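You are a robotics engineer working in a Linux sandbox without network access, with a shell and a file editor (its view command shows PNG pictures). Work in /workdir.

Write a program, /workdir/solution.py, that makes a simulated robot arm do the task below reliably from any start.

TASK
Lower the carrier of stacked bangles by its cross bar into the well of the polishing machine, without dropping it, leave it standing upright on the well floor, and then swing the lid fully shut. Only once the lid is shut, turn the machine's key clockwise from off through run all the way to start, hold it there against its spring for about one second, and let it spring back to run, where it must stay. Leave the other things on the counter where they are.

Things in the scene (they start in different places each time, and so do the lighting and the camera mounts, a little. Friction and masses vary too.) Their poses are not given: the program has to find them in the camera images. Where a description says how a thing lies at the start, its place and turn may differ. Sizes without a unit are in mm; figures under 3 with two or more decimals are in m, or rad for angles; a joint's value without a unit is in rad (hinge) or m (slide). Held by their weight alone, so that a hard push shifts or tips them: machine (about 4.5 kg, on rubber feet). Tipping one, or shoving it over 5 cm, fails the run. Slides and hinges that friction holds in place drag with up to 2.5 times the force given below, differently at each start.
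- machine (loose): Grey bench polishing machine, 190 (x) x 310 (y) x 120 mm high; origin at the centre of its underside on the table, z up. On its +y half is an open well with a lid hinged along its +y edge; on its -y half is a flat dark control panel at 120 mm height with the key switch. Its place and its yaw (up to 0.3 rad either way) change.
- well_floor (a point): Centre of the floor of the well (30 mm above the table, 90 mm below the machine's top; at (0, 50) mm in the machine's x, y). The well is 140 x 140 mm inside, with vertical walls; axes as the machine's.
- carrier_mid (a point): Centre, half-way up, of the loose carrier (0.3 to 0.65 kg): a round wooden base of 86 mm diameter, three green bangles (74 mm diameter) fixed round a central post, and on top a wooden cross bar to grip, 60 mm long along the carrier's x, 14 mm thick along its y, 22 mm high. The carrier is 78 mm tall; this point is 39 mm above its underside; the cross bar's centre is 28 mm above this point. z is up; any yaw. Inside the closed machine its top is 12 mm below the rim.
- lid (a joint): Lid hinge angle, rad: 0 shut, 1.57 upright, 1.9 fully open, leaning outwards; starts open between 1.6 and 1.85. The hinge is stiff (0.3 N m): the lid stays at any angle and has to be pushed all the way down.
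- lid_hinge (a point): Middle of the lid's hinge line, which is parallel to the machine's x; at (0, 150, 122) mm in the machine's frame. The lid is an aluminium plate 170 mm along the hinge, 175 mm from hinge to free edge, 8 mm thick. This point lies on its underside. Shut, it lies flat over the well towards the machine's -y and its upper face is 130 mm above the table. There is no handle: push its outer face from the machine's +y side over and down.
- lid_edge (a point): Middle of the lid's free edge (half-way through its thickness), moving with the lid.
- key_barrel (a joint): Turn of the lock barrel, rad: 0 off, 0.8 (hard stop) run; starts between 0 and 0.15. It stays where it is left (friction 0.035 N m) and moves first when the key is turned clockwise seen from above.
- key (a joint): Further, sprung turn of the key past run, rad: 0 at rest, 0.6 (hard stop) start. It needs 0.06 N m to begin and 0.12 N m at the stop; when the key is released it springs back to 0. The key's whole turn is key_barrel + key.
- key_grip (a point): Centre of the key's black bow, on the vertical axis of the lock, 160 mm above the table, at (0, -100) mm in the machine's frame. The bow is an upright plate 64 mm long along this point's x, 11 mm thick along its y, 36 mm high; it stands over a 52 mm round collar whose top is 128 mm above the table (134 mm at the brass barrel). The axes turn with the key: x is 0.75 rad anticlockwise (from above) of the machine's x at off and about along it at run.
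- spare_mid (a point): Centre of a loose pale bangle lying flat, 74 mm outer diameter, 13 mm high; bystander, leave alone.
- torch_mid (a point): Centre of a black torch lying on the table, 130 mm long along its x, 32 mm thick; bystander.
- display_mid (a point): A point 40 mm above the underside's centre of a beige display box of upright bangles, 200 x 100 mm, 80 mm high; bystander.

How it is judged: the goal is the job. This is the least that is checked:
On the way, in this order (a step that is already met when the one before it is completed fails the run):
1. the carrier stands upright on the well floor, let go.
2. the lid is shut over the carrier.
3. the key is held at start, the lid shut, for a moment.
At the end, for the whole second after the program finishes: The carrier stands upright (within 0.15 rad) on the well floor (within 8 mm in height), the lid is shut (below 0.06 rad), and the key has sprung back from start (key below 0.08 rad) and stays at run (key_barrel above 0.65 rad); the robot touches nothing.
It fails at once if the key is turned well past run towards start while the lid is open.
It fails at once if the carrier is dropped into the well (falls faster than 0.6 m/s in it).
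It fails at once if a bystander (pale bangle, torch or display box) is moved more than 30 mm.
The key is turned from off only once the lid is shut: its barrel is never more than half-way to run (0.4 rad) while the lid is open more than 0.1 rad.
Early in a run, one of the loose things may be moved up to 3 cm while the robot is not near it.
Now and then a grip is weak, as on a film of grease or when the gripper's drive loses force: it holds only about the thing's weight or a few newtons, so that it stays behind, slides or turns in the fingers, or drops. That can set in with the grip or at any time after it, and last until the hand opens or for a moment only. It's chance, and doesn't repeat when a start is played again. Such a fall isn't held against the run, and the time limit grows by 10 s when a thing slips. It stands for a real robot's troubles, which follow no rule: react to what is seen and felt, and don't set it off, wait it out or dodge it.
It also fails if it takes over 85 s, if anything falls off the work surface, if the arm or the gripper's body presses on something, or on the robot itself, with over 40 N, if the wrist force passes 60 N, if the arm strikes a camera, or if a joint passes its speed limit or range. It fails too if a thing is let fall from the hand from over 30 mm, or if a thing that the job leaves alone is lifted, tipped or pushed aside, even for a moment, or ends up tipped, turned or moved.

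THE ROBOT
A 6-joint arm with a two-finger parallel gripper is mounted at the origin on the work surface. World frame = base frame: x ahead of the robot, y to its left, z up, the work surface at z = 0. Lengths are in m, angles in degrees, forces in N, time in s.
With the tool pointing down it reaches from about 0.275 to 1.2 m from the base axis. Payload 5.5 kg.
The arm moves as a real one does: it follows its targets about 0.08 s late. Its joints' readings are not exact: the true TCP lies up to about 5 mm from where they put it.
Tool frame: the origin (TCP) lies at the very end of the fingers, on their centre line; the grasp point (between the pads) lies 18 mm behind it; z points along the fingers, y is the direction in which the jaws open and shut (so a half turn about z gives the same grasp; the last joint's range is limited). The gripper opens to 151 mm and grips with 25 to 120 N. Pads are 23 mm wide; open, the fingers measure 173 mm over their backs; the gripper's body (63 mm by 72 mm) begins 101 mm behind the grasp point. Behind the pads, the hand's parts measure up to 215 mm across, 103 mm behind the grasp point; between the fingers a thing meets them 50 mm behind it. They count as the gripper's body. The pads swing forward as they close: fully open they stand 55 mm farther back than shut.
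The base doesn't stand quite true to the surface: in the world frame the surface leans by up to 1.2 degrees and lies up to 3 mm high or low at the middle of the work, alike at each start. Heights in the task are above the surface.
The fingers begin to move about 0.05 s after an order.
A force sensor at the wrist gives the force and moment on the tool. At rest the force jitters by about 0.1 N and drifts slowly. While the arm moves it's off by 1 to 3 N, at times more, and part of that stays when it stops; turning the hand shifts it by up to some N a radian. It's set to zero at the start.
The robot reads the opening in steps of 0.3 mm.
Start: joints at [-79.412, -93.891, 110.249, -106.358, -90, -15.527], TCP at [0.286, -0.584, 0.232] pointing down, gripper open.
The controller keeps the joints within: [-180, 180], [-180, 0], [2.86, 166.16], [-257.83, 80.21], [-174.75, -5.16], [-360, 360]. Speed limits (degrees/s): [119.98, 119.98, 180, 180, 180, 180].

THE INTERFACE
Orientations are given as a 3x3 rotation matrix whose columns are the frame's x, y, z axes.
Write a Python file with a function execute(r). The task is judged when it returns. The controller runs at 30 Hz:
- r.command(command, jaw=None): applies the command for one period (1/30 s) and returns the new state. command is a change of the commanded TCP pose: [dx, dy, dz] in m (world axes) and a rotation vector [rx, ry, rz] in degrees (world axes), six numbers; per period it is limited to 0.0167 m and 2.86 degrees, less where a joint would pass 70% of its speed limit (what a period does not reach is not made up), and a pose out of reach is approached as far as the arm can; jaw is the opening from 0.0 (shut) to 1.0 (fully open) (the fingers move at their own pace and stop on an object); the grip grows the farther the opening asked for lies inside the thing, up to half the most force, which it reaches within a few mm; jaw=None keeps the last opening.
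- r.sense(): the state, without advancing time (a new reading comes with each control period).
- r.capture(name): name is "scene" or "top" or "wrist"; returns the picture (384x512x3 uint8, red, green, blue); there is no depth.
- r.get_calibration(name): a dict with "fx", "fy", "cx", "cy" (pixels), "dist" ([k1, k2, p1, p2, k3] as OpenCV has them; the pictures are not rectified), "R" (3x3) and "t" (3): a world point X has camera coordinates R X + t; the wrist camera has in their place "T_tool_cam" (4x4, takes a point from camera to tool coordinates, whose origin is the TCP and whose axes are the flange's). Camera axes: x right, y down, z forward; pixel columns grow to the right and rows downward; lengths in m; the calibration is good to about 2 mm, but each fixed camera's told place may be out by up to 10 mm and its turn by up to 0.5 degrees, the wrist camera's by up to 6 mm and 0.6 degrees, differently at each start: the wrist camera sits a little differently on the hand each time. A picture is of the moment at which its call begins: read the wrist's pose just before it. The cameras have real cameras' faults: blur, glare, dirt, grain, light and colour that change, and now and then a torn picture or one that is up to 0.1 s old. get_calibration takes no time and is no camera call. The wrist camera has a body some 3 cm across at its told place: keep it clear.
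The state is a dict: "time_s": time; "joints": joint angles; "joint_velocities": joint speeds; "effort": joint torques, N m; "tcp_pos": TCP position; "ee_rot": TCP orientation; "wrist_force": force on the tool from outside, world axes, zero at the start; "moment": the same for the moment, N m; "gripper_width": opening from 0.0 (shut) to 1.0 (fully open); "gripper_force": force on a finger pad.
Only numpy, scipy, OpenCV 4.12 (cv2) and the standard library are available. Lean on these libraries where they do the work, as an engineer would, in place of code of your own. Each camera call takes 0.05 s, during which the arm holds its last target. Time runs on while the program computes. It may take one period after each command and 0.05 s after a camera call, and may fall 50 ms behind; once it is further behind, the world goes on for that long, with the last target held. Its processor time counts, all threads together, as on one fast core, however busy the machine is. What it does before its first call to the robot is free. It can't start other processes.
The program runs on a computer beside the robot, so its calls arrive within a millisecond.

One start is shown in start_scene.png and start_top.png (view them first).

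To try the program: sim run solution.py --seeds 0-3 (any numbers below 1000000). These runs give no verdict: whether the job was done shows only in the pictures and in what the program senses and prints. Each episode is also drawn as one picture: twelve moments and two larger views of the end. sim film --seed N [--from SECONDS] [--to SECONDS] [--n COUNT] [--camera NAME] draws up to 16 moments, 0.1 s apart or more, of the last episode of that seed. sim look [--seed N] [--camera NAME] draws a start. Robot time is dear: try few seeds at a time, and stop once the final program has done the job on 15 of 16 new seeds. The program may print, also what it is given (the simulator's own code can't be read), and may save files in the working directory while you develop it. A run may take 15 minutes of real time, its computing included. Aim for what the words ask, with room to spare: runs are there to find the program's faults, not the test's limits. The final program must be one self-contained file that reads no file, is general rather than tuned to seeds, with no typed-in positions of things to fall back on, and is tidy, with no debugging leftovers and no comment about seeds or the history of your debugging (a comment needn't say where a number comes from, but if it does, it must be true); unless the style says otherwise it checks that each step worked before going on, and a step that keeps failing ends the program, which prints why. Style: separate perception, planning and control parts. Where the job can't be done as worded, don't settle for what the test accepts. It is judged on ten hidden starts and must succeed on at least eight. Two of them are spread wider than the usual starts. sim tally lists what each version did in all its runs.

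```bash
cd /workdir; ls -la; sim --help; nproc; python3 -c "import cv2,scipy,numpy;print(cv2.__version__,scipy.__version__,numpy.__version__)"
```

View /workdir/start_scene.png

View /workdir/start_top.png

```text
total 436
drwxr-xr-x  3 agent agent   4096 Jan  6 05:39 .
drwxr-xr-x 23 root  root    4096 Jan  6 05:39 ..
drwxr-xr-x  2 agent agent   4096 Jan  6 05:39 pics
-rw-r--r--  1 agent agent 207403 Jan  1  1970 start_scene.png
-rw-r--r--  1 agent agent 223724 Jan  1  1970 start_top.png
usage: sim [-h] {run,look,film,tally} ...

positional arguments:
  {run,look,film,tally}

options:
  -h, --help            show this help message and exit
4
4.12.0 1.16.1 2.3.5
```

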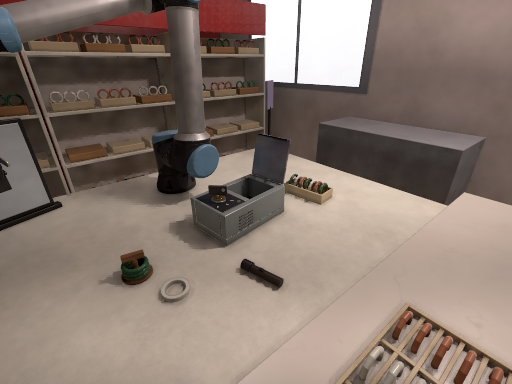

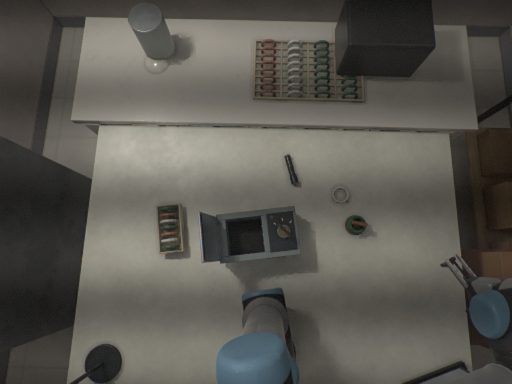

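```bash
cd /workdir; for c in run look film tally; do sim $c --help; done; ls pics; for s in 1 2 3 4 5 6; do sim look --seed $s --camera top; done; sim look --seed 1 --camera wrist
```

```text
usage: sim run [-h] [--seeds SEEDS] [--film] program

positional arguments:
  program

options:
  -h, --help     show this help message and exit
  --seeds SEEDS
  --film
usage: sim look [-h] [--seed SEED] [--camera CAMERA]

options:
  -h, --help       show this help message and exit
  --seed SEED
  --camera CAMERA
usage: sim film [-h] [--seed SEED] [--from START] [--to STOP] [--n N]
                [--camera CAMERA]

options:
  -h, --help       show this help message and exit
  --seed SEED
  --from START
  --to STOP
  --n N
  --camera CAMERA
usage: sim tally [-h] [program]

positional arguments:
  program

options:
  -h, --help  show this help message and exit
picture: /workdir/pics/look_1.png
picture: /workdir/pics/look_2.png
picture: /workdir/pics/look_3.png
picture: /workdir/pics/look_4.png
picture: /workdir/pics/look_5.png
picture: /workdir/pics/look_6.png
picture: /workdir/pics/look_7.png
```

```bash
cd /workdir; python3 -c "
import cv2,numpy as np
ims=[cv2.imread(f'pics/look_{i}.png') for i in range(1,8)]
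print([i.shape for i in ims])
cv2.imwrite('m.png',np.vstack([np.hstack(ims[:3]),np.hstack(ims[3:6])]))"
```

View /workdir/m.png

View /workdir/pics/look_7.png

```text
[(384, 512, 3), (384, 512, 3), (384, 512, 3), (384, 512, 3), (384, 512, 3), (384, 512, 3), (384, 512, 3)]
```

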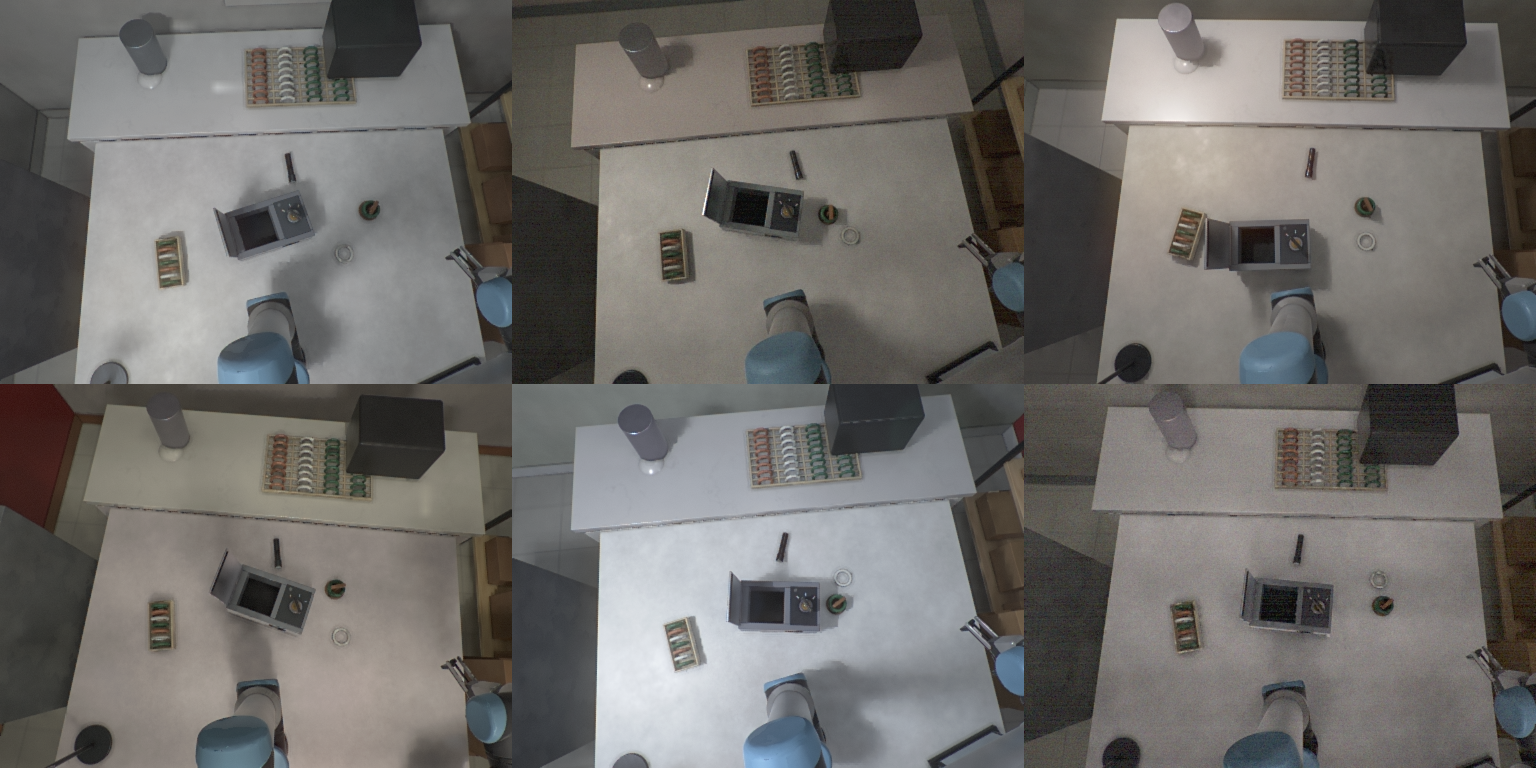

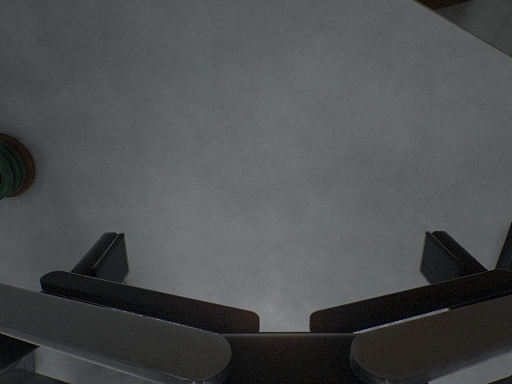

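```bash
cd /workdir; mkdir -p data; cat > p0.py <<'E'
import numpy as np, cv2, pickle
def execute(r):
    np.set_printoptions(precision=4,suppress=True)
    print(r.sense())
    for n in ('scene','top','wrist'):
        print(n,r.get_calibration(n))
    for j in (0.0,1.0):
        for i in range(45):
            s=r.command([0]*6,j)
            if i%3==0: print(round(s['time_s'],2),s['gripper_width'],s['gripper_force'],s['wrist_force'])
        cv2.imwrite(f'data/w{j}.png',r.capture('wrist')[...,::-1])
E
sim run p0.py --seeds 1
```

```text
seed 1: ran (4.4 s)
  peaks (forces smoothed over 0.04 s; joint_speed as a share of its limit): {'wrist_N': 0.4, 'joint_speed': 0.0}
  printed:
    {'time_s': 0.0, 'joints': array([ -79.4119,  -93.8905,  110.2485, -106.3582,  -90.0001,  -15.5271]), 'joint_velocities': array([-0.0214,  0.0191, -0.0755, -0.0342,  0.1251,  0.0816]), 'effort': array([  0.3897, -41.1652, -47.1367,  -4.5218,   0.0245,   0.0037]), 'tcp_pos': array([ 0.2861, -0.5837,  0.232 ]), 'ee_rot': array([[ 0.4402, -0.8979, -0.    ],
           [-0.8979, -0.4402, -0.    ],
           [ 0.    ,  0.    , -1.    ]]), 'wrist_force': array([0., 0., 0.]), 'moment': array([0.0054, 0.0036, 0.002 ]), 'gripper_force': 0.0, 'gripper_width': 0.9995888594164458}
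    scene {'fx': 263.6088888888889, 'fy': 263.6088888888889, 'cx': 255.5, 'cy': 191.5, 'dist': array([-0.0091,  0.0116,  0.    ,  0.    ,  0.    ]), 'R': array([[ 0.6627,  0.7489,  0.0034],
           [ 0.3005, -0.2617, -0.9172],
           [-0.686 ,  0.6088, -0.3985]]), 't': array([-0.4485, -0.0061,  1.3011])}
    top {'fx': 313.704, 'fy': 313.30400000000003, 'cx': 260.084, 'cy': 197.78, 'dist': array([-0.0497,  0.0605,  0.0004,  0.0007, -0.0203]), 'R': array([[-0.0388, -0.9992, -0.0042],
           [-0.9734,  0.0388, -0.2256],
           [ 0.2256, -0.0046, -0.9742]]), 't': array([0.0921, 0.6235, 1.2056])}
    wrist {'fx': 368.264, 'fy': 368.184, 'cx': 257.132, 'cy': 189.212, 'dist': array([ 0.007 , -0.0472, -0.0008,  0.0008,  0.0321]), 'T_tool_cam': array([[ 0.0009, -0.9414, -0.3372,  0.0904],
           [ 1.    ,  0.0011, -0.0004, -0.0123],
           [ 0.0007, -0.3372,  0.9414, -0.2245],
           [ 0.    ,  0.    ,  0.    ,  1.    ]])}
    0.03 0.9995888594164458 0.0 [-0.039  -0.0252  0.0904]
    0.13 0.946346153846154 0.0 [-0.0133  0.007  -0.1005]
    0.23 0.8587533156498675 0.0 [ 0.0461 -0.1086  0.0079]
    0.33 0.7471153846153846 0.0 [ 0.054  -0.1142 -0.1751]
    0.43 0.6165848806366049 0.0 [-0.0867  0.0042 -0.234 ]
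    0.53 0.4980769230769231 0.0 [-0.1004  0.111  -0.3289]
    0.63 0.39159151193633956 0.0 [-0.0433  0.0695 -0.2722]
    0.73 0.2868236074270557 0.0 [ 0.0017  0.0216 -0.0847]
    0.83 0.18033819628647216 0.0 [-0.0197  0.0477 -0.0269]
    0.93 0.07385278514588861 0.0 [-0.0815  0.154  -0.042 ]
    1.03 0.0 0.0 [-0.0082 -0.0217  0.005 ]
    1.13 0.0 0.0 [-0.0362 -0.0766  0.0155]
    1.23 0.0 0.0 [-0.1234 -0.0576 -0.1215]
    1.33 0.0 0.0 [-0.0453  0.0504 -0.0037]
    1.43 0.0 0.0 [ 0.2034  0.046  -0.1215]
    1.58 -0.0 0.0 [-0.0747 -0.101   0.0606]
    1.68 0.07728779840848807 0.0 [-0.0393 -0.0536  0.0429]
    1.78 0.18377320954907164 0.0 [ 0.0345 -0.0161 -0.0411]
    1.88 0.2885411140583555 0.0 [-0.1081  0.0075  0.1025]
    1.98 0.39502652519893905 0.0 [0.0134 0.0083 0.1395]
    2.08 0.5015119363395226 0.0 [0.065  0.1423 0.1986]
    2.18 0.6079973474801061 0.0 [-0.0608  0.1732  0.1561]
    2.28 0.7144827586206898 0.0 [0.122  0.1021 0.3317]
    2.38 0.8192506631299735 0.0 [0.0911 0.0073 0.3063]
    2.48 0.9154310344827588 0.0 [-0.0613  0.1526 -0.1652]
    2.58 0.9875663129973475 0.0 [-0.0878  0.0295  0.0734]
    2.68 0.9995888594164458 0.0 [ 0.1689 -0.0101  0.0697]
    2.78 0.9995888594164458 0.0 [0.0672 0.1028 0.072 ]
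    2.88 0.9995888594164458 0.0 [-0.1661  0.0788  0.0478]
    2.98 0.9995888594164458 0.0 [-0.0651  0.0941 -0.0372]
seed 1 drawn, picture: /workdir/pics/film_1_1.png
1 run
```

```bash
cd /workdir; cat > p1.py <<'E'
import numpy as np, cv2, pickle, glob
def execute(r):
    d={'cal':{n:r.get_calibration(n) for n in ('scene','top','wrist')}}
    d['top']=[r.capture('top') for i in range(3)]
    d['scene']=[r.capture('scene') for i in range(1)]
    k=int(abs(d['cal']['top']['t'][0])*1e6)
    pickle.dump(d,open(f'data/s_{k}.pkl','wb')); print(k)
E
time sim run p1.py --seeds 0-15 | grep -v peaks | tr '\n' ' '; ls data
```

View /workdir/pics/film_1_1.png

```text
seed 0: ran (1.5 s)   printed:     63740 seed 1: ran (1.5 s)   printed:     92066 seed 2: ran (1.5 s)   printed:     110189 seed 3: ran (1.5 s)   printed:     57500 seed 4: ran (1.5 s)   printed:     17124 seed 5: ran (1.5 s)   printed:     113372 seed 6: ran (1.5 s)   printed:     27421 seed 7: ran (1.5 s)   printed:     5602 seed 8: ran (1.5 s)   printed:     96876 seed 9: ran (1.5 s)   printed:     85496 seed 10: ran (1.5 s)   printed:     29410 seed 11: ran (1.5 s)   printed:     34492 seed 12: ran (1.5 s)   printed:     101519 seed 13: ran (1.5 s)   printed:     70938 seed 14: ran (1.5 s)   printed:     39176 seed 15: ran (1.5 s)   printed:     52277 16 run s_101519.pkl
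s_110189.pkl
s_113372.pkl
s_17124.pkl
s_27421.pkl
s_29410.pkl
s_34492.pkl
s_39176.pkl
s_52277.pkl
s_5602.pkl
s_57500.pkl
s_63740.pkl
s_70938.pkl
s_85496.pkl
s_92066.pkl
s_96876.pkl
w0.0.png
w1.0.png

real	0m21.567s
user	0m0.034s
sys	0m0.000s
```

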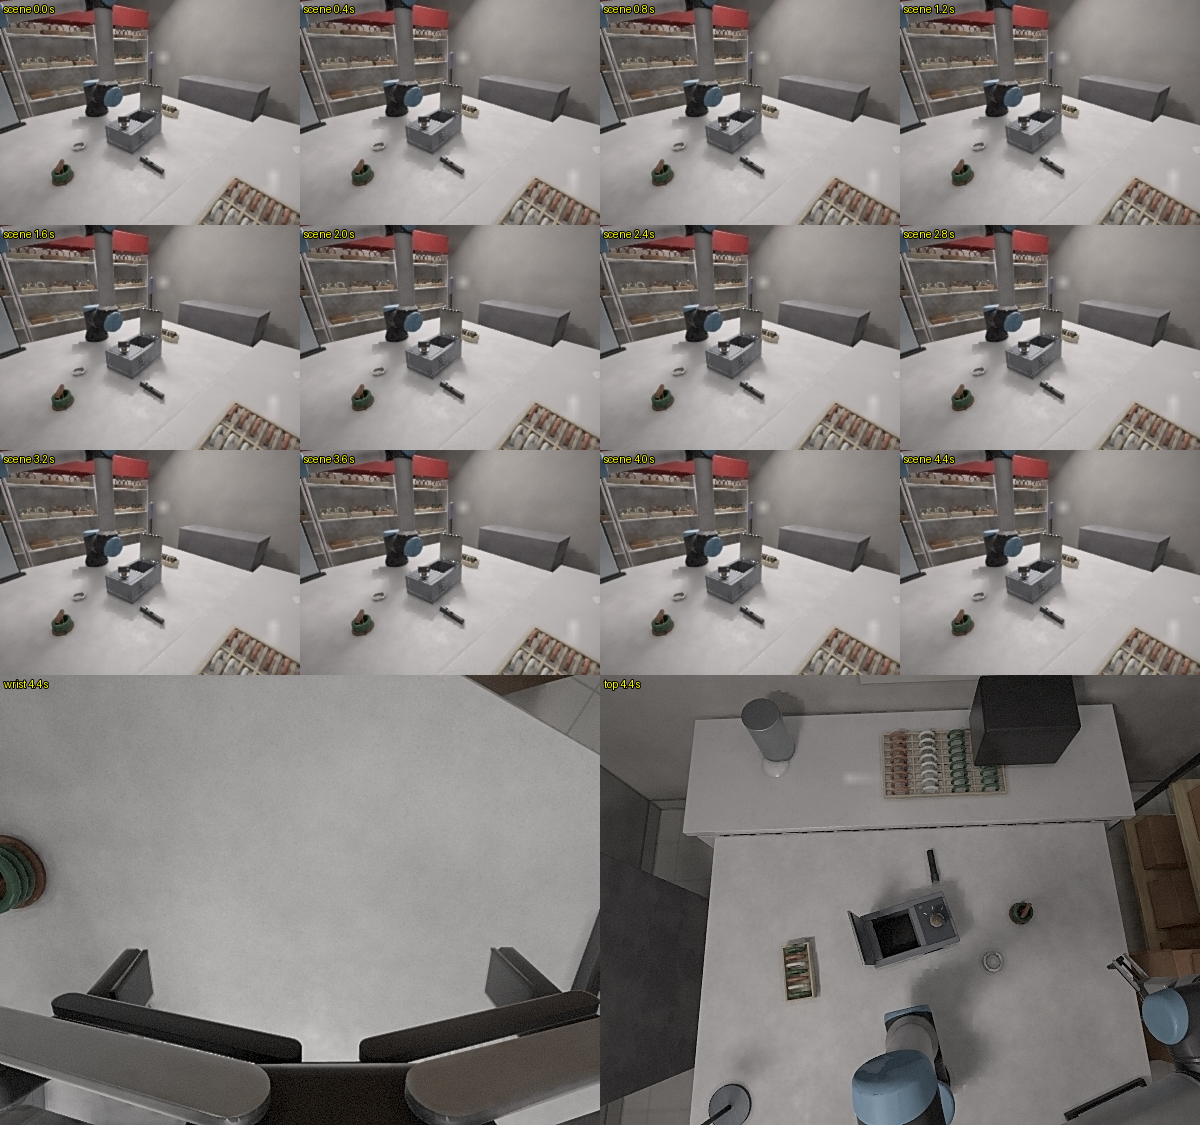

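```bash
cd /workdir; i=0; for k in 63740 92066 110189 57500 17124 113372 27421 5602 96876 85496 29410 34492 101519 70938 39176 52277; do mv data/s_$k.pkl data/s$i.pkl; i=$((i+1)); done
cat > rect.py <<'E'
import numpy as np,cv2,pickle
out=[]
for i in range(16):
    d=pickle.load(open(f'data/s{i}.pkl','rb'));c=d['cal']['top']
    xs=np.arange(0.85,0.15,-.002);ys=np.arange(.5,-.5,-.002)
    X,Y=np.meshgrid(xs,ys,indexing='ij');P=np.stack([X,Y,0*X+.12],-1).reshape(-1,3)
    K=np.array([[c['fx'],0,c['cx']],[0,c['fy'],c['cy']],[0,0,1]])
    uv=cv2.projectPoints(P,cv2.Rodrigues(c['R'])[0],c['t'],K,c['dist'])[0].reshape(*X.shape,2).astype('f4')
    im=np.median(d['top'],0).astype('u1')
    out.append(cv2.remap(im,uv,None,cv2.INTER_CUBIC)[...,::-1])
    for n in('top','scene'): print(n,(-d['cal'][n]['R'].T@d['cal'][n]['t']).round(2),end=' ')
    print(d['cal']['wrist']['T_tool_cam'][:3,3].round(4))
cv2.imwrite('m.png',np.vstack([np.hstack(out[i:i+4]) for i in range(0,16,4)]))
E
python3 rect.py
```

View /workdir/m.png

```text
top [0.36 0.06 1.3 ] scene [ 1.19 -0.44  0.56] [ 0.0904 -0.0123 -0.2245]
top [0.34 0.07 1.32] scene [ 1.19 -0.46  0.51] [ 0.0904 -0.0123 -0.2245]
top [0.35 0.09 1.33] scene [ 1.21 -0.43  0.54] [ 0.0904 -0.0123 -0.2245]
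top [0.37 0.07 1.33] scene [ 1.21 -0.44  0.54] [ 0.0904 -0.0123 -0.2245]
top [0.34 0.06 1.32] scene [ 1.2  -0.42  0.54] [ 0.0904 -0.0123 -0.2245]
top [0.35 0.08 1.31] scene [ 1.2  -0.45  0.54] [ 0.0904 -0.0123 -0.2245]
top [0.38 0.06 1.31] scene [ 1.19 -0.44  0.55] [ 0.0904 -0.0123 -0.2245]
top [0.33 0.06 1.3 ] scene [ 1.18 -0.45  0.52] [ 0.0904 -0.0123 -0.2245]
top [0.37 0.08 1.31] scene [ 1.22 -0.44  0.51] [ 0.0904 -0.0123 -0.2245]
top [0.35 0.07 1.32] scene [ 1.19 -0.43  0.53] [ 0.0904 -0.0123 -0.2245]
top [0.38 0.06 1.33] scene [ 1.19 -0.43  0.54] [ 0.0904 -0.0123 -0.2245]
top [0.35 0.06 1.33] scene [ 1.18 -0.42  0.54] [ 0.0904 -0.0123 -0.2245]
top [0.36 0.08 1.31] scene [ 1.19 -0.43  0.55] [ 0.0904 -0.0123 -0.2245]
top [0.37 0.07 1.33] scene [ 1.21 -0.43  0.54] [ 0.0904 -0.0123 -0.2245]
top [0.37 0.08 1.31] scene [ 1.2  -0.44  0.53] [ 0.0904 -0.0123 -0.2245]
top [0.35 0.08 1.32] scene [ 1.19 -0.46  0.52] [ 0.0904 -0.0123 -0.2245]
```

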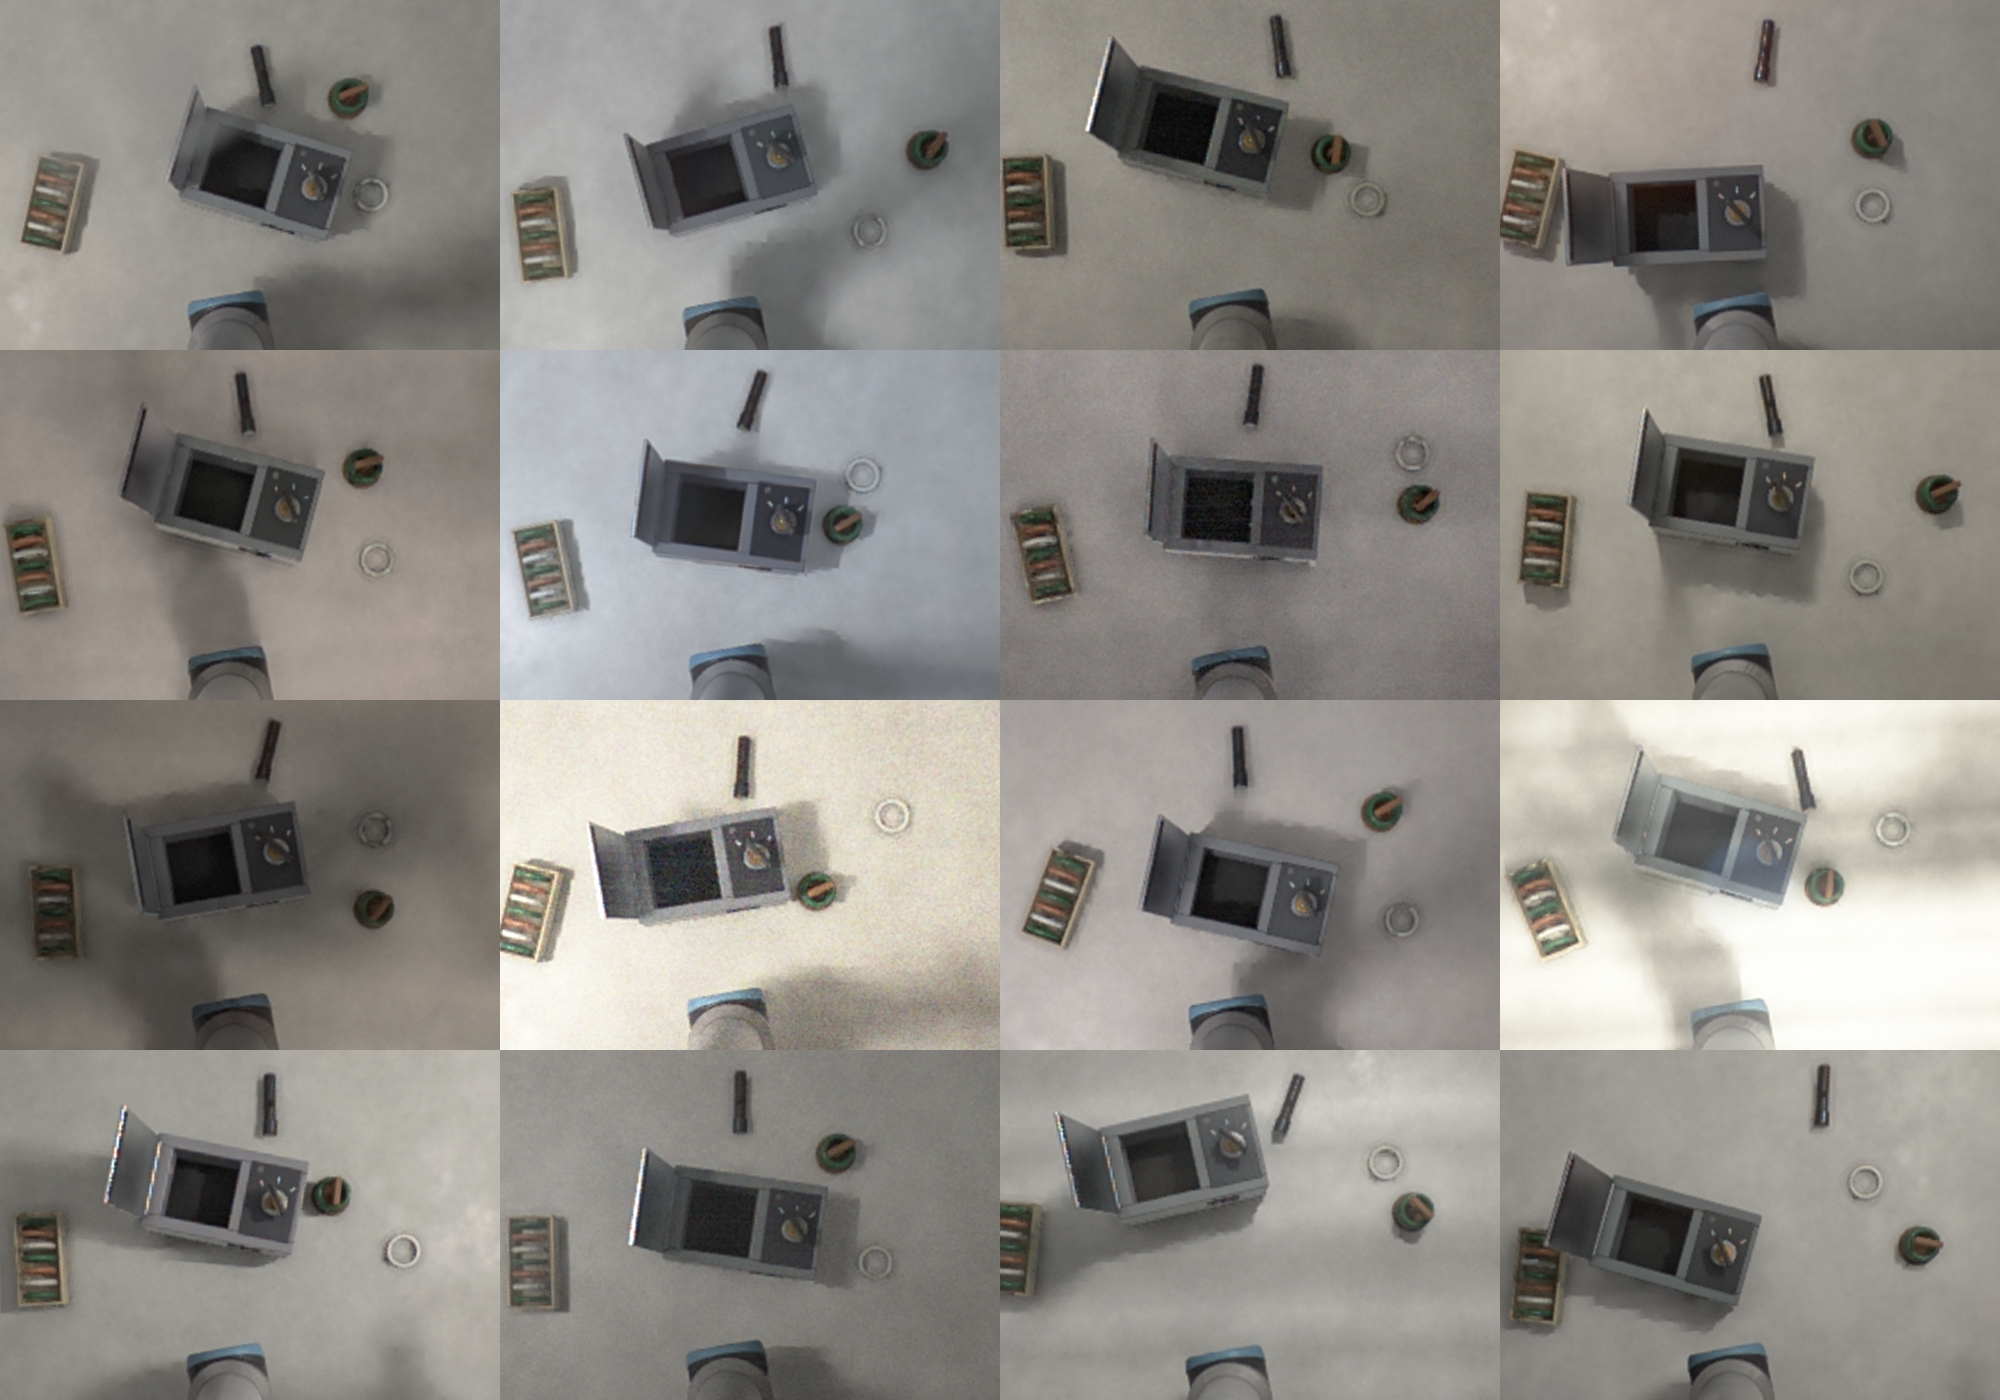

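```bash
cd /workdir; cat > base.py <<'E'
import numpy as np, cv2
from scipy.spatial.transform import Rotation
def rot_z(a):
    c,s=np.cos(a),np.sin(a); return np.array([[c,-s,0],[s,c,0],[0,0,1.]])
def down(yaw): return rot_z(yaw)@np.diag([1.,-1,-1])
def proj(c,P,R=None,t=None):
    R=c['R'] if R is None else R; t=c['t'] if t is None else t
    Q=P@R.T+t; x=Q[...,0]/Q[...,2]; y=Q[...,1]/Q[...,2]; k1,k2,p1,p2,k3=c['dist']; r=x*x+y*y
    f=1+r*(k1+r*(k2+r*k3))
    return np.stack([c['fx']*(x*f+2*p1*x*y+p2*(r+2*x*x))+c['cx'],c['fy']*(y*f+p1*(r+2*y*y)+2*p2*x*y)+c['cy']],-1)
ST=.003
def rect(im,c,z):
    xs=np.arange(.2,.92,ST);ys=np.arange(-.6,.6,ST)
    X,Y=np.meshgrid(xs,ys);P=np.stack([X,Y,0*X+z],-1)
    return cv2.remap(im,proj(c,P).astype('f4'),None,cv2.INTER_LINEAR,borderMode=cv2.BORDER_REPLICATE),P
def rectangle(x0,x1,y0,y1):
    out=[]
    for a,b,n in(((x0,y0),(x1,y0),(0,-1)),((x0,y1),(x1,y1),(0,1)),((x0,y0),(x0,y1),(-1,0)),((x1,y0),(x1,y1),(1,0))):
        for p in np.linspace(a,b,30): out.append([*p,*n])
    return np.array(out)
def machine(im,c):
    g,P=rect(im,c,.12); g=cv2.GaussianBlur(np.log(g.mean(2)+10),(0,0),1.2)
    gx=cv2.Sobel(g,-1,1,0)/8;gy=cv2.Sobel(g,-1,0,1)/8;m=np.sqrt(gx*gx+gy*gy+.02**2);gx/=m;gy/=m
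    E=np.vstack([rectangle(-.07,.07,-.02,.12),rectangle(-.08,.08,-.15,-.042)])
    res=[]
    for yaw in np.arange(-.55,.56,.05):
        R=rot_z(yaw)[:2,:2];p=np.rint(E[:,:2]@R.T/ST).astype(int)+60;n=E[:,2:]@R.T
        s=0
        for k,G in enumerate((gx,gy)):
            K=np.zeros((121,121),'f4');np.add.at(K,(p[:,1],p[:,0]),n[:,k]/len(E));s=s+cv2.filter2D(G,-1,K,borderType=cv2.BORDER_CONSTANT)
        _,v,_,l=cv2.minMaxLoc(s);res.append((v,*P[l[1],l[0],:2],yaw))
    return max(res)
def carrier(im,c):
    g,P=rect(im,c,.04); L=np.log(cv2.GaussianBlur(g,(0,0),1)+8); L-=np.median(L[::4,::4],(0,1))
    green=np.clip(L[...,1]-L[...,0],0,.3); lum=L.mean(2); col=np.clip(L.max(2)-L.min(2),0,.3)
    r=np.hypot(*np.mgrid[-25:26,-25:26])*ST
    def ring(a,b,I):
        K=((r>=a)&(r<b)).astype('f4');return cv2.filter2D(I,-1,K/K.sum())
    s=(ring(.015,.037,green)-2*ring(.052,.075,green))*np.clip(ring(.052,.075,lum)-ring(0,.04,lum),0,.6)
    _,v,_,l=cv2.minMaxLoc(s); s2=s.copy();cv2.circle(s2,l,25,0,-1)
    return v,*P[l[1],l[0],:2],s2.max()
if __name__=='__main__':
    import pickle,time
    for i in range(16):
        d=pickle.load(open(f'data/s{i}.pkl','rb'));c=d['cal']['top'];im=np.median(d['top'],0).astype('f4')
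        t=time.process_time();print(i,np.round(machine(im,c),3),np.round(carrier(im,c),3),round(time.process_time()-t,2))
E
python3 base.py
```

```text
0 [ 0.907  0.506 -0.03  -0.3  ] [ 0.072  0.677 -0.216  0.011] 0.31
1 [0.903 0.512 0.039 0.25 ] [ 0.063  0.566 -0.387  0.017] 0.19
2 [ 0.949  0.593  0.096 -0.25 ] [ 0.056  0.557 -0.18   0.017] 0.19
3 [0.942 0.419 0.129 0.05 ] [ 0.058  0.59  -0.27   0.006] 0.19
4 [ 0.931  0.557  0.024 -0.25 ] [ 0.058  0.635 -0.246  0.024] 0.2
5 [ 0.924  0.521  0.033 -0.15 ] [ 0.057  0.512 -0.207  0.014] 0.19
6 [ 0.937  0.536  0.018 -0.05 ] [ 0.06   0.554 -0.366  0.027] 0.19
7 [ 0.937  0.569  0.042 -0.15 ] [ 0.063  0.581 -0.405  0.023] 0.19
8 [0.929 0.53  0.051 0.15 ] [0.025 0.2   0.081 0.019] 0.19
9 [0.932 0.521 0.09  0.15 ] [ 0.058  0.479 -0.15   0.012] 0.2
10 [ 0.91   0.464 -0.006 -0.2  ] [ 0.074  0.647 -0.288  0.026] 0.19
11 [ 0.9    0.572  0.06  -0.25 ] [ 0.019  0.491 -0.165  0.008] 0.19
12 [ 0.906  0.566  0.051 -0.2  ] [ 0.039  0.575 -0.18   0.025] 0.19
13 [ 0.93   0.506  0.015 -0.15 ] [ 0.055  0.665 -0.192  0.01 ] 0.19
14 [0.913 0.635 0.135 0.25 ] [0.041 0.2   0.093 0.033] 0.2
15 [ 0.935  0.47   0.153 -0.25 ] [0.036 0.2   0.093 0.035] 0.19
```

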